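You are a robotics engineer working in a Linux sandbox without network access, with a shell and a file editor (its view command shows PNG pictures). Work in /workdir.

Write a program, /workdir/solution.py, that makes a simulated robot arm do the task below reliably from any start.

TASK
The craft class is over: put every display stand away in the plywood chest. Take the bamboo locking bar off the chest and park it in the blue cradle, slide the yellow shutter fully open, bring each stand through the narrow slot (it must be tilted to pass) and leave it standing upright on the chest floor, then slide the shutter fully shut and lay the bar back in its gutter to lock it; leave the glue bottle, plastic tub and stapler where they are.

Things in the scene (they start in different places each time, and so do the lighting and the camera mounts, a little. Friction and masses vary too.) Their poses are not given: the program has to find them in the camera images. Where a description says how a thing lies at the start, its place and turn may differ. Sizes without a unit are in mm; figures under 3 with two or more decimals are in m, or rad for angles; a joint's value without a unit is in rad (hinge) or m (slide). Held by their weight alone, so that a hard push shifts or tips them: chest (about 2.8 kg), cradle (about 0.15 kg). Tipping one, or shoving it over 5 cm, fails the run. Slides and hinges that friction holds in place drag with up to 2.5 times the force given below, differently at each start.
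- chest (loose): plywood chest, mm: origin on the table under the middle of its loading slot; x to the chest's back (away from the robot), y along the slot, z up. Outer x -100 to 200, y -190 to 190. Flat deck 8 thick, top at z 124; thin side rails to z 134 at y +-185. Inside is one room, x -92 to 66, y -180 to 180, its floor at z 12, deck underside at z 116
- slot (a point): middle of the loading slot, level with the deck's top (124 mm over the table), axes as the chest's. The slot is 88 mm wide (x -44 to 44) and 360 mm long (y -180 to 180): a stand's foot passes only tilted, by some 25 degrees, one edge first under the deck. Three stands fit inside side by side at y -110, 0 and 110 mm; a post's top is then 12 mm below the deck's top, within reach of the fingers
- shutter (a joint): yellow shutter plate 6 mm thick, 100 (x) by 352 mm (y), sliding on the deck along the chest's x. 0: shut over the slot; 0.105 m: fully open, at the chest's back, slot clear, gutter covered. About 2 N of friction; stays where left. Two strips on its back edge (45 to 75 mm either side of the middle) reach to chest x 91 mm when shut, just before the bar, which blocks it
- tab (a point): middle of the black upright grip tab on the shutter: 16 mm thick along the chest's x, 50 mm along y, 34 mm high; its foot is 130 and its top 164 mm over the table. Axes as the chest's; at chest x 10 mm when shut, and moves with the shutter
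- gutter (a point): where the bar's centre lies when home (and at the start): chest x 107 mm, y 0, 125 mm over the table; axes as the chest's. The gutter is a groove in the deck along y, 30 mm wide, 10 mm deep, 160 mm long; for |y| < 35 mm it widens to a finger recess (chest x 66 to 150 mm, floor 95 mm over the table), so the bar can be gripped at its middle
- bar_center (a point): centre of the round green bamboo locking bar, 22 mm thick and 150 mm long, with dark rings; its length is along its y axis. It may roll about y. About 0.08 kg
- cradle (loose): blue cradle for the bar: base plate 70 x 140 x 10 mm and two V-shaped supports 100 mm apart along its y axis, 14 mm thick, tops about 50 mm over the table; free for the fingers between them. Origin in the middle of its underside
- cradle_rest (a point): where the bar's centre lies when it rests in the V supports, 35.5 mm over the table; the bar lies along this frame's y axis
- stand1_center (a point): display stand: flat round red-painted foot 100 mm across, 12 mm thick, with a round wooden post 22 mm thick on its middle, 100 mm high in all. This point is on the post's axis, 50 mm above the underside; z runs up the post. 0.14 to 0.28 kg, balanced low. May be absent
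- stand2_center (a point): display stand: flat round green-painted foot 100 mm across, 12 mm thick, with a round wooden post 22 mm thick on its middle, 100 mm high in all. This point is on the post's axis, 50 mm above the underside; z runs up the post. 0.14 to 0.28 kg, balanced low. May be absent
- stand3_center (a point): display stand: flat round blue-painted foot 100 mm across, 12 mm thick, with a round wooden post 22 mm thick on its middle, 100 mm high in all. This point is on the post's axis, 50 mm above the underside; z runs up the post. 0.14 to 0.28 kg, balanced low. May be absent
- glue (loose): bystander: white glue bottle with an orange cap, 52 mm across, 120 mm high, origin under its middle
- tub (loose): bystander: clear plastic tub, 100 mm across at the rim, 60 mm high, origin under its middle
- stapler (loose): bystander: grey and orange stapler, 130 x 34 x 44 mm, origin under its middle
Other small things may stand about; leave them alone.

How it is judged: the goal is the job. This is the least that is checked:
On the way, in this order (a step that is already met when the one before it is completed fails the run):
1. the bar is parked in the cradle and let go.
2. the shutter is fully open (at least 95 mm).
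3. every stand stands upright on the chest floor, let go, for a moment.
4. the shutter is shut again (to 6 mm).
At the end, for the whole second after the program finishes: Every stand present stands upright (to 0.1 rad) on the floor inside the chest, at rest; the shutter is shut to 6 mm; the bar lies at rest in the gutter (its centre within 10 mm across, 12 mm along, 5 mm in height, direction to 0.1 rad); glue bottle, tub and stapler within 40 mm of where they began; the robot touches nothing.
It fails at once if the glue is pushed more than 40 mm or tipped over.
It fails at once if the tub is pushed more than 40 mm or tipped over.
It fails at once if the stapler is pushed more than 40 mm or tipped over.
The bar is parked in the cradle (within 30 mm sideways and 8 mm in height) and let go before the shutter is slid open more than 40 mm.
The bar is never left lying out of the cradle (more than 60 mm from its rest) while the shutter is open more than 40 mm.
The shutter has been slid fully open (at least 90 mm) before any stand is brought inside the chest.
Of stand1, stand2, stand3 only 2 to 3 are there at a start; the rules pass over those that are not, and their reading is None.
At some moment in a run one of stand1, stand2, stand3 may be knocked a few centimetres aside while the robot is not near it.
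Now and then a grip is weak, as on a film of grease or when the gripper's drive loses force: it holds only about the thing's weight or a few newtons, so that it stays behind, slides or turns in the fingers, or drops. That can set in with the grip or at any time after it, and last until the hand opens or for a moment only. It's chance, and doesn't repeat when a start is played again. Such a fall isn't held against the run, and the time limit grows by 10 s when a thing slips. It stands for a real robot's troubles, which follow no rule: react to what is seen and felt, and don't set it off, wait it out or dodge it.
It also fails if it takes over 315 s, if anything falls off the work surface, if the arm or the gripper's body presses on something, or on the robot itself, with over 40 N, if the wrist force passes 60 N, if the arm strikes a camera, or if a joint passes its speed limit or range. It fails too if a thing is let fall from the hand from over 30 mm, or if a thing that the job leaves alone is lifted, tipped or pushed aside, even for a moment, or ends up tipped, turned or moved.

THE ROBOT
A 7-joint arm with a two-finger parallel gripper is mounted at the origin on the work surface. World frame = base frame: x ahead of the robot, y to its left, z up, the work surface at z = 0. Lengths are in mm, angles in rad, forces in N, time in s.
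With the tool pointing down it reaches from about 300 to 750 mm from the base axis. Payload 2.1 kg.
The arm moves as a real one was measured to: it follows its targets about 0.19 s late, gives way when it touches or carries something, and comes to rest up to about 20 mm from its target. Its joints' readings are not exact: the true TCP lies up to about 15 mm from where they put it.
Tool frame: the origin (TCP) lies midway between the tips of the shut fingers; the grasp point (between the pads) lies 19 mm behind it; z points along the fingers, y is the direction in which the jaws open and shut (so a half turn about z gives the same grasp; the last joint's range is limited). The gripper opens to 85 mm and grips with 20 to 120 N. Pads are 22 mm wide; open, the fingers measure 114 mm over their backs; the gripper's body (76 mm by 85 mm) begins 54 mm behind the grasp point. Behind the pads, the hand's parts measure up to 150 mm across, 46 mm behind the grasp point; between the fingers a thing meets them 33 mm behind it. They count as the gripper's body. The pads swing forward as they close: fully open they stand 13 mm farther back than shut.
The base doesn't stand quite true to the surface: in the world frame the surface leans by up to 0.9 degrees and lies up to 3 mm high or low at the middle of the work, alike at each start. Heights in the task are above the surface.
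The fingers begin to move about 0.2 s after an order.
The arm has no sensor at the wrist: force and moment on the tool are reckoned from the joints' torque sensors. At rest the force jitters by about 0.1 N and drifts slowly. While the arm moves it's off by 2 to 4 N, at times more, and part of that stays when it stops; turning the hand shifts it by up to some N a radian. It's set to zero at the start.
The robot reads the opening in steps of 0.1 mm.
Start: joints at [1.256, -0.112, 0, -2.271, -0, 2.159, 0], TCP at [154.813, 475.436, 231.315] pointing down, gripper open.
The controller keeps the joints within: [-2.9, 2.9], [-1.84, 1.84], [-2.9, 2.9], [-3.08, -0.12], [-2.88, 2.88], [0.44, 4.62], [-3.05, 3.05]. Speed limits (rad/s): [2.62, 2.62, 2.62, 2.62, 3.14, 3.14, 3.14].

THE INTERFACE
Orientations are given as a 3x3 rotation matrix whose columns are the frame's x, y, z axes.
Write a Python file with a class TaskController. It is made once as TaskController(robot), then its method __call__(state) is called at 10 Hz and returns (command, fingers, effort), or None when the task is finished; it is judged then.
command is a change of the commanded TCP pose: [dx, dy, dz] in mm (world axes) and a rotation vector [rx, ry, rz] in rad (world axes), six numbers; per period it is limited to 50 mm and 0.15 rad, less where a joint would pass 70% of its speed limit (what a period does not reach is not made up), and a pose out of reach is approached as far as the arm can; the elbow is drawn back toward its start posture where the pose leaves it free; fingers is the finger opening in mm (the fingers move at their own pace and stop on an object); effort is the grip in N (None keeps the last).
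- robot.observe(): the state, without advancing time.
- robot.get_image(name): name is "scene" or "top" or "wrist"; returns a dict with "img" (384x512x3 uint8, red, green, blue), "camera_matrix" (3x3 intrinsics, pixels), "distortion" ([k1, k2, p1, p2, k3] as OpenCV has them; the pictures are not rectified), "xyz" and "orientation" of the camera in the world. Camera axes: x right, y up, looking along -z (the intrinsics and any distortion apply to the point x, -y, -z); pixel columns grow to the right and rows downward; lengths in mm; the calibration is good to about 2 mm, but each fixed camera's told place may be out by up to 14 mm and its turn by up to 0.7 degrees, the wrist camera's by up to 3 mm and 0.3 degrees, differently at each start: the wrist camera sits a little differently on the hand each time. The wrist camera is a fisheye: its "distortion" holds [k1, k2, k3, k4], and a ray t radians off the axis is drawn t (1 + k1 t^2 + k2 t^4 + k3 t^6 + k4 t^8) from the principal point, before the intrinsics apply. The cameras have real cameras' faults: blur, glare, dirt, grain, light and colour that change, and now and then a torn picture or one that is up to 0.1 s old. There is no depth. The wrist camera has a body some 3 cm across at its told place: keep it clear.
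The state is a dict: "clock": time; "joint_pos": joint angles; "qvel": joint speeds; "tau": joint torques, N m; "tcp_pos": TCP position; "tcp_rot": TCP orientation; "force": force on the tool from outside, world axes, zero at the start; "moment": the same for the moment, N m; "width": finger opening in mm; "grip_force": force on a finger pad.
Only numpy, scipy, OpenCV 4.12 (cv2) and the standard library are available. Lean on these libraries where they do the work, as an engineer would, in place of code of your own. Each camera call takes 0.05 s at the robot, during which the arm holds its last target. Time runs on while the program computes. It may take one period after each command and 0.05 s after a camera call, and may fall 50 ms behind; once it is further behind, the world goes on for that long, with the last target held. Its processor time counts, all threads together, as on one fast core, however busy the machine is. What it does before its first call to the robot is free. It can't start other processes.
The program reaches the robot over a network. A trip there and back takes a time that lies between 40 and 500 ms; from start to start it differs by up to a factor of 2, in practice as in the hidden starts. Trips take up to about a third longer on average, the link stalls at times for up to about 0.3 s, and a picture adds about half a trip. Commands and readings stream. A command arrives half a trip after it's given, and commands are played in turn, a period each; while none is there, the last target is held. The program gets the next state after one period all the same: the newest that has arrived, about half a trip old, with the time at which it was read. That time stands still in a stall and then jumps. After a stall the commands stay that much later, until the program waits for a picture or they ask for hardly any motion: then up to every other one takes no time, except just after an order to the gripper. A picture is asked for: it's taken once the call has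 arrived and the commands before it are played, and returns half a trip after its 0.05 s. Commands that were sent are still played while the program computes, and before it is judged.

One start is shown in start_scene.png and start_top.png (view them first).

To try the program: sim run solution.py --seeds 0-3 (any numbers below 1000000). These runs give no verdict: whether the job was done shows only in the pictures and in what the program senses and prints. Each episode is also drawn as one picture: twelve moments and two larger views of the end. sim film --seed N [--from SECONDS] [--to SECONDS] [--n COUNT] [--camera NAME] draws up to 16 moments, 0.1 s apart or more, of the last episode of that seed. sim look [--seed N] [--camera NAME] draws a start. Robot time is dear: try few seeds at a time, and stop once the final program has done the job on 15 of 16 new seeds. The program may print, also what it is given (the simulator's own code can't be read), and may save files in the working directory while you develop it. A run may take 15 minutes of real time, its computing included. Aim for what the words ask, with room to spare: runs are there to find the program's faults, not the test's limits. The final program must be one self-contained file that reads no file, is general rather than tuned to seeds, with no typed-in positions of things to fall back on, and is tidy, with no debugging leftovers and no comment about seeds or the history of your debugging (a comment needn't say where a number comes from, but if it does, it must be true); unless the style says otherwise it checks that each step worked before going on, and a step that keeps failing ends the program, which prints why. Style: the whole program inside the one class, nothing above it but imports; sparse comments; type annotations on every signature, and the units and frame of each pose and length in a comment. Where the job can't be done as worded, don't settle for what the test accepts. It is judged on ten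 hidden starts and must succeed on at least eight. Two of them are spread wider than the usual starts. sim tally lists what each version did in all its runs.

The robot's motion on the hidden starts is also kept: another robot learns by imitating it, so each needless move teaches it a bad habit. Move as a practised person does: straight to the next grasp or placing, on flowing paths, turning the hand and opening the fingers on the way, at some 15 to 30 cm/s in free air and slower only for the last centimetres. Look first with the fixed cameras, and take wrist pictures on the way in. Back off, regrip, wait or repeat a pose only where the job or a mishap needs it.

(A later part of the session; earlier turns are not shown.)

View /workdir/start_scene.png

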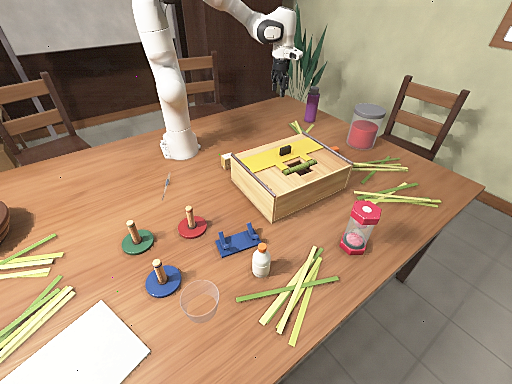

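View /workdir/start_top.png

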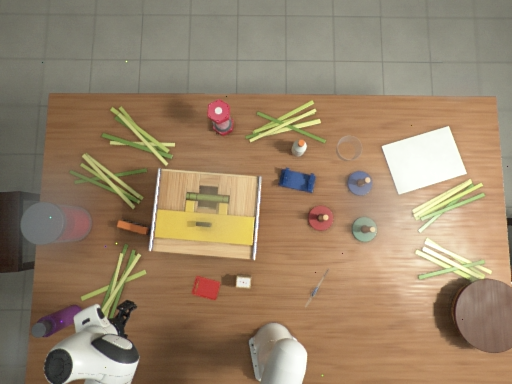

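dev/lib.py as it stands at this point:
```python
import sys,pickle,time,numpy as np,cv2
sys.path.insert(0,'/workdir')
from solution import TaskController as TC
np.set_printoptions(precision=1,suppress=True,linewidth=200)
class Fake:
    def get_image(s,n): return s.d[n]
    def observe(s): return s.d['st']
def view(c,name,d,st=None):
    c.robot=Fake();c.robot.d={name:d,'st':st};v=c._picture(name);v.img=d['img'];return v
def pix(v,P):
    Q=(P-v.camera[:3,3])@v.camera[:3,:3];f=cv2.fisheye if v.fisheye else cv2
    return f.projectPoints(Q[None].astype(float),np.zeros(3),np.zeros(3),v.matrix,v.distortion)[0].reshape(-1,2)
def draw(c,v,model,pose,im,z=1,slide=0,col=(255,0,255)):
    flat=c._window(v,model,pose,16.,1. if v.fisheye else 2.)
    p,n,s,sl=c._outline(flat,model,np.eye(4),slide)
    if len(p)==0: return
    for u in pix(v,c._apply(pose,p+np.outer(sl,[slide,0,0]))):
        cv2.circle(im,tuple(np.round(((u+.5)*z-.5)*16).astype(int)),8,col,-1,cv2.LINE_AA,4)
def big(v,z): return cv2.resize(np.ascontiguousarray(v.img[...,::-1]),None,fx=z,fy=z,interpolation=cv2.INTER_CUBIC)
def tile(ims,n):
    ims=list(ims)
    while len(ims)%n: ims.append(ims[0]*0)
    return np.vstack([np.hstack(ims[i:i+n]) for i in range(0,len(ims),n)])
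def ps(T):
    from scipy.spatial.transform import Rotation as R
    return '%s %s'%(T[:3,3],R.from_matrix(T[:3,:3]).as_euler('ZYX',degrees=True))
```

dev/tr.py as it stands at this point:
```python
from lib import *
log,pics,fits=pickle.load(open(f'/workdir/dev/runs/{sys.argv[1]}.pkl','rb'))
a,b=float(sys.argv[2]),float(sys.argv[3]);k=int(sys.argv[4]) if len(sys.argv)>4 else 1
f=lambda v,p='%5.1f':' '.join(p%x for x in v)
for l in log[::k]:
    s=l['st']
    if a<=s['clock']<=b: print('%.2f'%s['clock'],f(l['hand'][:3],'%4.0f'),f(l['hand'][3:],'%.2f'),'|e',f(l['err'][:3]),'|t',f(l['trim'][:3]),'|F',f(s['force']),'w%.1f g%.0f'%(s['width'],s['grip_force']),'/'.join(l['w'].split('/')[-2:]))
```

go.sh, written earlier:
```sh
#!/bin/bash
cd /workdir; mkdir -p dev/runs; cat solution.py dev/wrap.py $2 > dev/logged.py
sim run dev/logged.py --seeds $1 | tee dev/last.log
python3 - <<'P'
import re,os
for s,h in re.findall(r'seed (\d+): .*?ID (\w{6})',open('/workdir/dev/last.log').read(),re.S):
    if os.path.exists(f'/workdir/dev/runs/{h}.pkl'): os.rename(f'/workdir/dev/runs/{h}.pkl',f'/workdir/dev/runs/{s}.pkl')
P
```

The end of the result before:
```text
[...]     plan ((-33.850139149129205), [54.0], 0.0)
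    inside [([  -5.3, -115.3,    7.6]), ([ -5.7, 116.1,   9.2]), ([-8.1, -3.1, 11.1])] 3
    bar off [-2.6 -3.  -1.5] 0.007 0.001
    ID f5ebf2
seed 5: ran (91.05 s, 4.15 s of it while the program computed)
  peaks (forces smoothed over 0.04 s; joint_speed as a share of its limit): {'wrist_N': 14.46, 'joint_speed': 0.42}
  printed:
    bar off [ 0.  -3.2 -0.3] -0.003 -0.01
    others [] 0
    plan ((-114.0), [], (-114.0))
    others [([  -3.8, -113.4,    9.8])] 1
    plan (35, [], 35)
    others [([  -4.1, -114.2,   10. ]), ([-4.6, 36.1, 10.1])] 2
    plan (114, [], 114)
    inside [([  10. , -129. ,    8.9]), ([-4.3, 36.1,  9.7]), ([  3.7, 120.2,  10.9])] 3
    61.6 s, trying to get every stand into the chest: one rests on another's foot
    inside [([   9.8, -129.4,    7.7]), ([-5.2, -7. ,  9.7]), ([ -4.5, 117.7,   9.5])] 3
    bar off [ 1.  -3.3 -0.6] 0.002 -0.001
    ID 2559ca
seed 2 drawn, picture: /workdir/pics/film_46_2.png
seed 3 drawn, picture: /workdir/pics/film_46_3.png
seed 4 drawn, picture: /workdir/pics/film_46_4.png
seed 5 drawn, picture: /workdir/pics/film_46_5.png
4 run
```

```bash
cd /workdir; cat > dev/stat.py <<'E'
from lib import *
for sd in sys.argv[1:]:
    log,pics,fits=pickle.load(open(f'/workdir/dev/runs/{sd}.pkl','rb'))
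    Q=np.array([l['st']['joint_pos'] for l in log]);lo=np.array([-2.9,-1.84,-2.9,-3.08,-2.88,.44,-3.05]);hi=np.array([2.9,1.84,2.9,-.12,2.88,4.62,3.05])
    m=np.minimum(Q-lo,hi-Q).min(0);ev=[];tg=0;prev=False
    for l in log:
        s=l['st']
        if l['w'].endswith('grip'): tg=s['clock']
        wk=l['hold'] and s['grip_force']<(20 if 'slide' in l['w'] else 36 if 'bar' in l['w'] else 60)
        if wk and not prev: ev.append('%s t%.1f +%.1fs %dN'%(l['w'].split('/')[-2],s['clock'],s['clock']-tg,s['grip_force']))
        prev=wk
    ch=[f[3] for f in fits if len(f[1].solids)>8];st=[f[3].support for f in fits if len(f[1].solids)<8]
    print(sd,'chest',ch[1].pose[:2,3],'moved',(ch[-1].pose-ch[1].pose)[:2,3],'minsup %.2f'%min(f.support for f in ch),'low',np.round(sorted(st)[:3],2).tolist(),'jm j%d %.2f'%(m.argmin()+1,m.min()),'pics',len(pics),ev)
E
dev/go.sh 100-107 | grep -v -e held -e others -e printed -e drawn -e ID -e 'plan.*\[\]' | sed 's/np.float64//g; s/array//g; s/peaks.*limit)//'; cd dev; mv stat.py stats.py; python3 stats.py 10{0..7}
```

```text
seed 100: ran (69.88 s, 4.47 s of it while the program computed)
  : {'wrist_N': 9.24, 'joint_speed': 0.4}
    bar off [ 0.4 -4.5 -0.4] -0.003 -0.001
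    inside [([  -7.1, -114.7,    7.8]), ([-5.5,  1.3, 10.3])] 2
    60.0 s: the grip went weak, gripping anew
    bar off [ 2.7 -2.  -0.8] -0.004 0.002
seed 101: ran (80.48 s, 4.34 s of it while the program computed)
  : {'wrist_N': 9.55, 'joint_speed': 0.41}
    bar off [ 0.1 -3.3 -0.7] -0.002 -0.002
    inside [([  -0.9, -115.1,    9.1]), ([-5.2,  0.6,  9.9]), ([ -5.3, 117.7,   8.8])] 3
    bar off [ 1.3 -2.5 -0.9] -0.004 -0.001
seed 102: ran (77.83 s, 3.47 s of it while the program computed)
  : {'wrist_N': 9.75, 'joint_speed': 0.42}
    bar off [ 0.1 -3.4 -0.1] -0.003 -0.004
    inside [([  -8.5, -112.9,    9.4]), ([0.1, 4.7, 9.3]), ([ -4.8, 120.8,   8.1])] 3
    bar off [-2.4 -3.2 -1. ] -0.001 0.0
seed 103: ran (85.82 s, 4.83 s of it while the program computed)
  : {'wrist_N': 10.29, 'joint_speed': 0.41}
    bar off [ 0.  -2.6 -0.2] -0.002 -0.001
    inside [([   1.5, -129.6,    8.5]), ([-1.8,  5.2,  9.7]), ([ -4.3, 122.8,   8.9])] 3
    bar off [ 3.1 -0.5 -0.3] -0.002 0.003
seed 104: ran (81.77 s, 3.92 s of it while the program computed)
  : {'wrist_N': 10.66, 'joint_speed': 0.41}
    bar off [ 0.1 -1.2 -0.2] -0.002 -0.008
    inside [([  12.9, -122.4,    7.5]), ([-3.8,  3.8,  9.3]), ([ -4.2, 117.9,  10.3])] 3
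    bar off [ 3.2 -0.6 -0.9] -0.004 0.002
seed 105: ran (73.12 s, 4.29 s of it while the program computed)
  : {'wrist_N': 8.06, 'joint_speed': 0.39}
    bar off [ 0.  -7.6  0.1] -0.002 -0.014
    inside [([  -5.2, -115. ,    8.3]), ([-5.1,  3.3,  9.5])] 2
    bar off [ 1.1 -0.8 -0.9] -0.007 0.002
seed 106: ran (70.13 s, 4.12 s of it while the program computed)
  : {'wrist_N': 7.96, 'joint_speed': 0.39}
    bar off [-0.1 -2.6  0.2] -0.004 -0.022
    38.6 s: the grip went weak, gripping anew
    inside [([  -5.5, -116.1,    8.8]), ([10.6, 15.9,  9.9])] 2
    bar off [ 2.7 -1.9 -0.7] -0.007 0.002
seed 107: ran (89.55 s, 4.48 s of it while the program computed)
  : {'wrist_N': 8.62, 'joint_speed': 0.41}
    bar off [ 0.2 -2.9 -2. ] -0.002 0.006
    55.8 s, trying to stow a stand: the grip went weak
    inside [([ 15.9, -95.2,   9.9]), ([-4.8,  3.2,  9.8]), ([ -6. , 120.8,   7.7])] 3
    bar off [ 2.1 -3.  -0.8] 0.007 0.002
8 run
100 chest [568.8 122. ] moved [5.  0.8] minsup 0.81 low [0.8, 0.89, 0.9] jm j4 0.37 pics 17 ['pick_up t59.9 +0.3s 7N']
101 chest [498.4 166.5] moved [0.9 0.5] minsup 0.82 low [0.87, 0.91, 0.93] jm j4 0.16 pics 17 []
102 chest [424.2 143.1] moved [ 0.1 -0.4] minsup 0.90 low [0.49, 0.49, 0.57] jm j4 0.03 pics 17 []
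103 chest [430.3 297.2] moved [8.7 1.3] minsup 0.82 low [0.91, 0.91, 0.91] jm j4 0.17 pics 17 []
104 chest [510.7 185.8] moved [5.1 0.4] minsup 0.88 low [0.92, 0.93, 0.93] jm j4 0.22 pics 17 []
105 chest [531.2 238.3] moved [0.2 0.3] minsup 0.82 low [0.91, 0.92, 0.95] jm j4 0.35 pics 17 []
106 chest [522.9 154.7] moved [6.6 0.9] minsup 0.82 low [0.9, 0.94, 0.98] jm j4 0.24 pics 17 ['pick_up t38.5 +0.4s 22N']
107 chest [519.7 159.7] moved [0.7 0.8] minsup 0.81 low [0.81, 0.81, 0.87] jm j4 0.24 pics 18 ['pick_up t52.9 +1.5s 33N']
```

```bash
cd /workdir/dev; python3 - <<'E'
from lib import *
for sd in (103,106,100):
    log,pics,fits=pickle.load(open(f'runs/{sd}.pkl','rb'));d={}
    for f in fits:
        if len(f[1].solids)>8:d[round(pics[f[0]][2]['clock'])]=round(f[3].pose[0,3],1)
    print(sd,{int(k):float(v) for k,v in d.items()})
log,pics,fits=pickle.load(open(f'runs/102.pkl','rb'))
for l in log[::2]:
    if l['st']['joint_pos'][3]<-2.98: print('%.1f'%l['st']['clock'],l['hand'][:3],'%.2f'%l['hand'][4],l['st']['joint_pos'].round(2).tolist(),l['err'][:3],l['trim'][:3])
E
python3 tr.py 103 0 90 | grep slide | awk '$1<22' | tail -36; python3 tr.py 103 60 90 | grep slide | tail -34
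```

```text
103 {5: 430.3, 21: 438.3, 29: 447.6, 43: 444.3, 59: 441.0, 66: 440.0, 71: 437.6, 80: 438.6, 84: 439.0}
106 {6: 522.9, 21: 528.5, 29: 533.9, 44: 531.3, 51: 529.2, 57: 528.5, 65: 529.1, 69: 529.6}
100 {6: 568.8, 22: 572.9, 29: 579.6, 42: 577.6, 49: 574.3, 54: 572.7, 65: 573.3, 68: 573.8}
27.6 [398.  126.5 179.6] 0.55 [0.03, -0.59, 0.38, -3.0, -0.18, 2.93, 0.64] [ 6.4  3.7 -0. ] [ 2.4 -4.6 10.2]
27.8 [389.9 127.1 173. ] 0.52 [0.01, -0.59, 0.41, -3.02, -0.19, 2.96, 0.67] [ 4.   5.5 -3.6] [ 3.7 -2.8  9.6]
28.0 [385.2 127.4 168.2] 0.45 [0.0, -0.58, 0.43, -3.04, -0.2, 2.98, 0.69] [ 2.9  4.9 -3.6] [ 4.6 -1.2  8.6]
28.2 [386.  127.4 164.9] 0.35 [0.02, -0.57, 0.41, -3.05, -0.2, 2.97, 0.69] [ 0.8  5.  -3.2] [4.9 0.6 7.7]
28.4 [390.2 127.1 161.8] 0.25 [0.09, -0.55, 0.33, -3.02, -0.19, 2.9, 0.67] [ 4.6  5.1 -0.9] [6.1 2.4 7.3]
40.9 [387.5 149.8 167.6] 0.47 [-0.04, -0.55, 0.54, -3.0, -0.15, 2.98, 0.72] [ 1.7  3.2 -2.5] [ 2.8 -3.   7.6]
41.1 [386.8 149.8 164. ] 0.38 [-0.04, -0.55, 0.55, -3.02, -0.16, 3.0, 0.74] [ 0.4  5.8 -1.6] [ 3.  -1.4  7.1]
41.3 [390.4 149.5 161. ] 0.28 [-0.01, -0.54, 0.52, -3.02, -0.16, 2.97, 0.73] [ 0.9  6.9 -2.2] [3.1 0.9 6.4]
41.5 [396.8 149.1 156.6] 0.18 [0.07, -0.52, 0.42, -2.99, -0.15, 2.88, 0.71] [ 7.6  7.3 -1.6] [5.2 3.6 5.9]
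16.63  437  299  149 1.62 0.00 |e   9.2  -1.0 -10.1 |t  -2.1  -3.4   3.5 |F  -1.3  -0.4   1.2 w44.0 g0 slide/move
16.74  437  299  145 1.62 0.00 |e   9.8  -0.4 -10.1 |t  -0.9  -3.4   2.8 |F  -1.6  -0.5   1.8 w44.0 g0 slide/move
16.84  437  299  143 1.62 0.00 |e   9.1   1.1  -8.4 |t   0.3  -3.3   2.3 |F  -1.6  -1.1   0.8 w44.0 g0 slide/move
16.94  437  299  142 1.62 0.00 |e   7.6   2.9  -5.6 |t   1.4  -2.9   1.9 |F  -1.7  -0.6  -0.7 w44.0 g0 slide/move
17.03  437  299  142 1.62 0.00 |e   5.7   4.2  -3.5 |t   2.4  -2.2   1.5 |F  -1.4  -1.3  -0.7 w44.0 g0 slide/move
17.13  437  299  142 1.62 0.00 |e   4.1   5.2  -1.2 |t   2.4  -2.2   1.5 |F  -0.6  -1.0  -0.9 w44.0 g0 slide/grip
17.24  437  299  142 1.62 0.00 |e   3.1   5.4   0.3 |t   2.4  -2.2   1.5 |F  -0.5  -0.7  -0.9 w44.0 g0 slide/grip
17.34  437  299  142 1.62 0.00 |e   2.9   4.6   0.5 |t   2.4  -2.2   1.5 |F  -0.2  -0.5  -0.8 w44.0 g0 slide/grip
17.44  437  299  142 1.62 0.00 |e   3.3   4.0   0.3 |t   2.4  -2.2   1.5 |F  -0.2  -0.4  -0.9 w43.4 g0 slide/grip
17.54  437  299  142 1.62 0.00 |e   3.5   3.6   0.2 |t   2.4  -2.2   1.5 |F  -0.3  -0.2  -0.6 w29.5 g0 slide/grip
17.64  437  299  142 1.62 0.00 |e  -0.8   3.2  -0.3 |t   2.4  -2.2   1.5 |F  -3.4   1.7   6.3 w15.5 g35 slide
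17.74  438  299  142 1.62 0.00 |e  -1.1   3.1  -0.4 |t   2.1  -2.2   1.5 |F  -0.5  -0.4   1.6 w15.5 g33 slide/move
17.84  440  299  142 1.62 0.00 |e  -1.1   3.1  -0.3 |t   1.8  -2.2   1.5 |F  -1.4  -1.1   2.8 w15.5 g33 slide/move
17.94  444  299  142 1.62 0.00 |e  -1.0   3.1  -0.4 |t   1.5  -2.2   1.5 |F  -1.4  -0.9   2.6 w15.5 g33 slide/move
18.04  451  300  142 1.62 0.00 |e  -0.6   3.1  -0.3 |t   1.3  -2.2   1.5 |F  -1.3  -0.8   2.9 w15.5 g32 slide/move
18.13  460  300  142 1.62 0.00 |e   0.8   3.2  -0.3 |t   1.5  -2.2   1.5 |F  -2.8  -1.0   3.2 w15.5 g32 slide/move
18.15  469  300  142 1.62 0.00 |e   3.9   3.3  -0.3 |t   2.4  -2.2   1.5 |F  -3.2  -1.0   3.2 w15.5 g32 slide/move
18.15  478  301  143 1.62 0.00 |e   9.0   3.6  -0.2 |t   3.9  -2.2   1.5 |F  -3.2  -1.0   3.2 w15.5 g32 slide/move
18.44  487  301  143 1.62 0.00 |e  13.5   3.8  -0.1 |t   5.6  -2.2   1.5 |F  -2.9  -0.3   0.6 w15.5 g32 slide/move
18.53  496  302  143 1.62 0.00 |e  20.5   4.1   0.0 |t   7.8  -2.2   1.5 |F  -3.6  -0.2   0.6 w15.5 g32 slide/move
18.64  505  302  143 1.62 0.00 |e  25.9   4.4   0.1 |t  10.4  -2.2   1.5 |F  -4.7  -0.1  -0.0 w15.5 g32 slide/move
18.74  514  303  143 1.62 0.00 |e  28.4   4.4   0.3 |t  13.2  -2.2   1.5 |F  -4.6   0.4  -0.3 w15.5 g32 slide/move
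18.84  523  303  144 1.62 0.00 |e  28.1   4.2   0.5 |t  16.0  -2.2   1.5 |F  -3.9   1.0  -0.1 w15.5 g32 slide/move
18.94  531  304  144 1.62 0.00 |e  26.3   3.9   0.6 |t  18.6  -2.2   1.5 |F  -5.1   1.2  -1.6 w15.5 g32 slide/move
19.04  538  304  144 1.62 0.00 |e  23.8   3.5   0.8 |t  20.9  -2.2   1.5 |F  -4.7   1.0  -1.5 w15.5 g32 slide/move
19.14  543  304  144 1.62 0.00 |e  21.0   3.1   0.9 |t  23.0  -2.2   1.5 |F  -3.7   2.5  -0.8 w15.5 g32 slide/move
19.24  545  304  144 1.62 0.00 |e  17.6   2.7   1.1 |t  24.9  -2.2   1.5 |F  -3.9   2.4   0.5 w15.5 g32 slide/move
19.34  545  304  144 1.62 0.00 |e  13.3   2.3   1.2 |t  26.6  -2.2   1.5 |F  -4.5   2.2  -0.4 w15.5 g32 slide/move
19.44  545  304  144 1.62 0.00 |e   7.8   1.8   1.3 |t  27.9  -2.2   1.5 |F  -4.5   1.7  -0.9 w15.5 g32 slide
19.54  545  304  144 1.62 0.00 |e   1.2   1.3   1.4 |t  28.2  -2.2   1.5 |F  -4.3   0.5  -1.6 w15.5 g32 slide
19.64  545  304  144 1.62 0.00 |e  -0.8   1.5   1.4 |t  11.3  -2.2   1.5 |F  -9.2  -0.6  -2.6 w15.5 g37 slide/release
19.74  545  304  144 1.62 0.00 |e  -1.7   1.4   1.4 |t  11.3  -2.2   1.5 |F -11.1  -1.0  -0.6 w15.5 g41 slide/release
19.83  545  304  144 1.62 0.00 |e  -3.5   1.3   1.4 |t  11.3  -2.2   1.5 |F -10.7  -0.8  -0.2 w15.5 g42 slide/release
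19.94  545  304  144 1.62 0.00 |e  -5.6   1.1   1.4 |t  11.3  -2.2   1.5 |F -10.3  -0.4  -0.0 w15.5 g42 slide/release
20.04  545  304  144 1.62 0.00 |e  -6.3   1.0   1.5 |t  11.3  -2.2   1.5 |F  -8.9  -0.8  -0.7 w15.5 g41 slide/release
20.14  545  304  144 1.62 0.00 |e  -6.1   1.0   1.6 |t  11.3  -2.2   1.5 |F  -0.4   0.4  -1.7 w16.9 g1 slide/release
67.74  550  306  152 1.62 0.00 |e   5.0   6.2  -1.3 |t   0.4   3.4   3.3 |F  -0.3   0.9  -1.8 w44.0 g0 slide/move
67.83  550  306  148 1.62 0.00 |e   6.4   4.6  -1.0 |t   1.2   4.1   3.2 |F  -0.7   1.0  -1.1 w44.0 g0 slide/move
67.94  550  306  146 1.62 0.00 |e   6.2   3.1   0.7 |t   2.1   4.5   3.3 |F  -0.3   0.4  -0.0 w44.0 g0 slide/move
68.03  550  306  146 1.62 0.00 |e   5.6   2.2   0.8 |t   2.9   4.8   3.3 |F  -0.7   0.1  -0.5 w44.0 g0 slide/move
68.14  550  306  146 1.62 0.00 |e   4.4   1.4   1.5 |t   3.7   5.1   3.5 |F  -1.0   1.3  -0.4 w44.0 g0 slide/move
68.24  550  306  146 1.62 0.00 |e   3.0   0.5   0.8 |t   3.7   5.1   3.5 |F  -1.4   1.2  -0.7 w44.0 g0 slide/grip
68.33  550  306  146 1.62 0.00 |e   1.6  -0.3  -0.5 |t   3.7   5.1   3.5 |F  -1.4   1.2  -0.8 w44.0 g0 slide/grip
68.44  550  306  146 1.62 0.00 |e   0.7  -0.8  -1.5 |t   3.7   5.1   3.5 |F  -1.6   1.1  -0.8 w44.0 g0 slide/grip
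68.53  550  306  146 1.62 0.00 |e   0.7  -0.8  -1.8 |t   3.7   5.1   3.5 |F  -1.6   1.0  -0.9 w40.4 g0 slide/grip
68.64  550  306  146 1.62 0.00 |e   0.7  -0.8  -1.8 |t   3.7   5.1   3.5 |F  -1.7   1.1  -0.9 w24.4 g0 slide/grip
68.74  550  306  146 1.62 0.00 |e   0.3  -0.9  -2.0 |t   3.7   5.1   3.5 |F  -3.1  -0.1   0.9 w15.6 g31 slide
68.83  550  306  146 1.62 0.00 |e   0.3  -0.9  -2.0 |t   3.8   5.1   3.5 |F  -3.5  -0.0   0.0 w15.6 g31 slide/move
68.93  548  306  146 1.62 0.00 |e   0.3  -0.9  -2.0 |t   3.9   5.1   3.5 |F  -3.4   0.0   0.1 w15.6 g31 slide/move
69.03  543  306  145 1.62 0.00 |e   0.3  -0.9  -2.0 |t   3.9   5.1   3.5 |F  -3.4  -0.1   0.3 w15.6 g31 slide/move
69.13  536  305  145 1.62 0.00 |e  -0.2  -0.9  -2.0 |t   3.9   5.1   3.5 |F  -3.4  -0.1   0.1 w15.6 g31 slide/move
69.24  528  305  145 1.62 0.00 |e  -1.6  -1.0  -2.0 |t   3.5   5.1   3.5 |F  -3.0  -0.8   0.2 w15.6 g31 slide/move
69.34  519  305  145 1.62 0.00 |e  -4.6  -1.2  -2.1 |t   2.4   5.1   3.5 |F  -1.6  -1.4   0.5 w15.6 g31 slide/move
69.44  510  304  144 1.62 0.00 |e  -9.6  -1.5  -2.2 |t   0.8   5.1   3.5 |F   1.3  -1.6   1.1 w15.6 g29 slide/move
69.54  501  304  144 1.62 0.00 |e -14.0  -1.7  -2.5 |t  -1.0   5.1   3.5 |F   2.7  -2.4   1.3 w15.5 g29 slide/move
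69.63  492  303  144 1.62 0.00 |e -16.2  -1.8  -2.7 |t  -2.7   5.1   3.5 |F   3.0  -2.8   1.5 w15.5 g29 slide/move
69.74  483  303  143 1.62 0.00 |e -14.8  -1.5  -3.0 |t  -4.2   5.1   3.5 |F   4.0  -4.3   1.7 w15.5 g30 slide/move
69.84  474  302  143 1.62 0.00 |e -13.0  -1.2  -3.3 |t  -5.5   5.1   3.5 |F   3.8  -3.2  -0.3 w15.5 g30 slide/move
69.93  465  302  143 1.62 0.00 |e -11.9  -1.0  -3.5 |t  -6.6   5.1   3.5 |F   3.0  -3.1   0.5 w15.5 g30 slide/move
70.03  457  302  143 1.62 0.00 |e -10.2  -0.7  -3.8 |t  -7.6   5.1   3.5 |F   3.0  -3.7   0.0 w15.5 g30 slide/move
70.14  450  301  142 1.62 0.00 |e  -8.1  -0.4  -4.1 |t  -8.4   5.1   3.5 |F   3.2  -3.7   0.7 w15.5 g30 slide/move
70.24  446  301  142 1.62 0.00 |e  -7.0  -0.1  -4.3 |t  -9.1   5.1   3.5 |F   3.4  -3.1   1.6 w15.5 g29 slide/move
70.34  444  301  142 1.62 0.00 |e  -6.0   0.1  -4.6 |t  -9.8   5.1   3.5 |F   2.3  -3.3  -0.0 w15.5 g29 slide/move
70.44  443  301  142 1.62 0.00 |e  -4.9   0.3  -4.8 |t -10.4   5.1   3.5 |F   2.7  -4.2   0.3 w15.5 g29 slide/move
70.53  443  301  142 1.62 0.00 |e  -4.3   0.5  -5.0 |t -11.2   5.1   3.5 |F   2.7  -3.2  -0.4 w15.5 g29 slide
70.64  443  301  142 1.62 0.00 |e  -2.7   0.6  -5.1 |t -11.8   5.1   3.5 |F   3.1  -3.2  -0.6 w15.5 g29 slide
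70.74  443  301  142 1.62 0.00 |e  -1.7   0.7  -5.2 |t  -4.7   5.1   3.5 |F   4.1  -3.2   0.2 w15.5 g29 slide/release
70.83  443  301  142 1.62 0.00 |e  -2.0   0.6  -5.2 |t  -4.7   5.1   3.5 |F   6.6  -3.8  -0.2 w15.5 g29 slide/release
70.94  443  301  142 1.62 0.00 |e  -2.3   0.7  -5.2 |t  -4.7   5.1   3.5 |F   5.6  -3.1  -0.1 w15.5 g29 slide/release
71.04  443  301  142 1.62 0.00 |e  -2.1   0.5  -5.0 |t  -4.7   5.1   3.5 |F   2.2  -1.1  -2.2 w20.2 g0 slide/release
```

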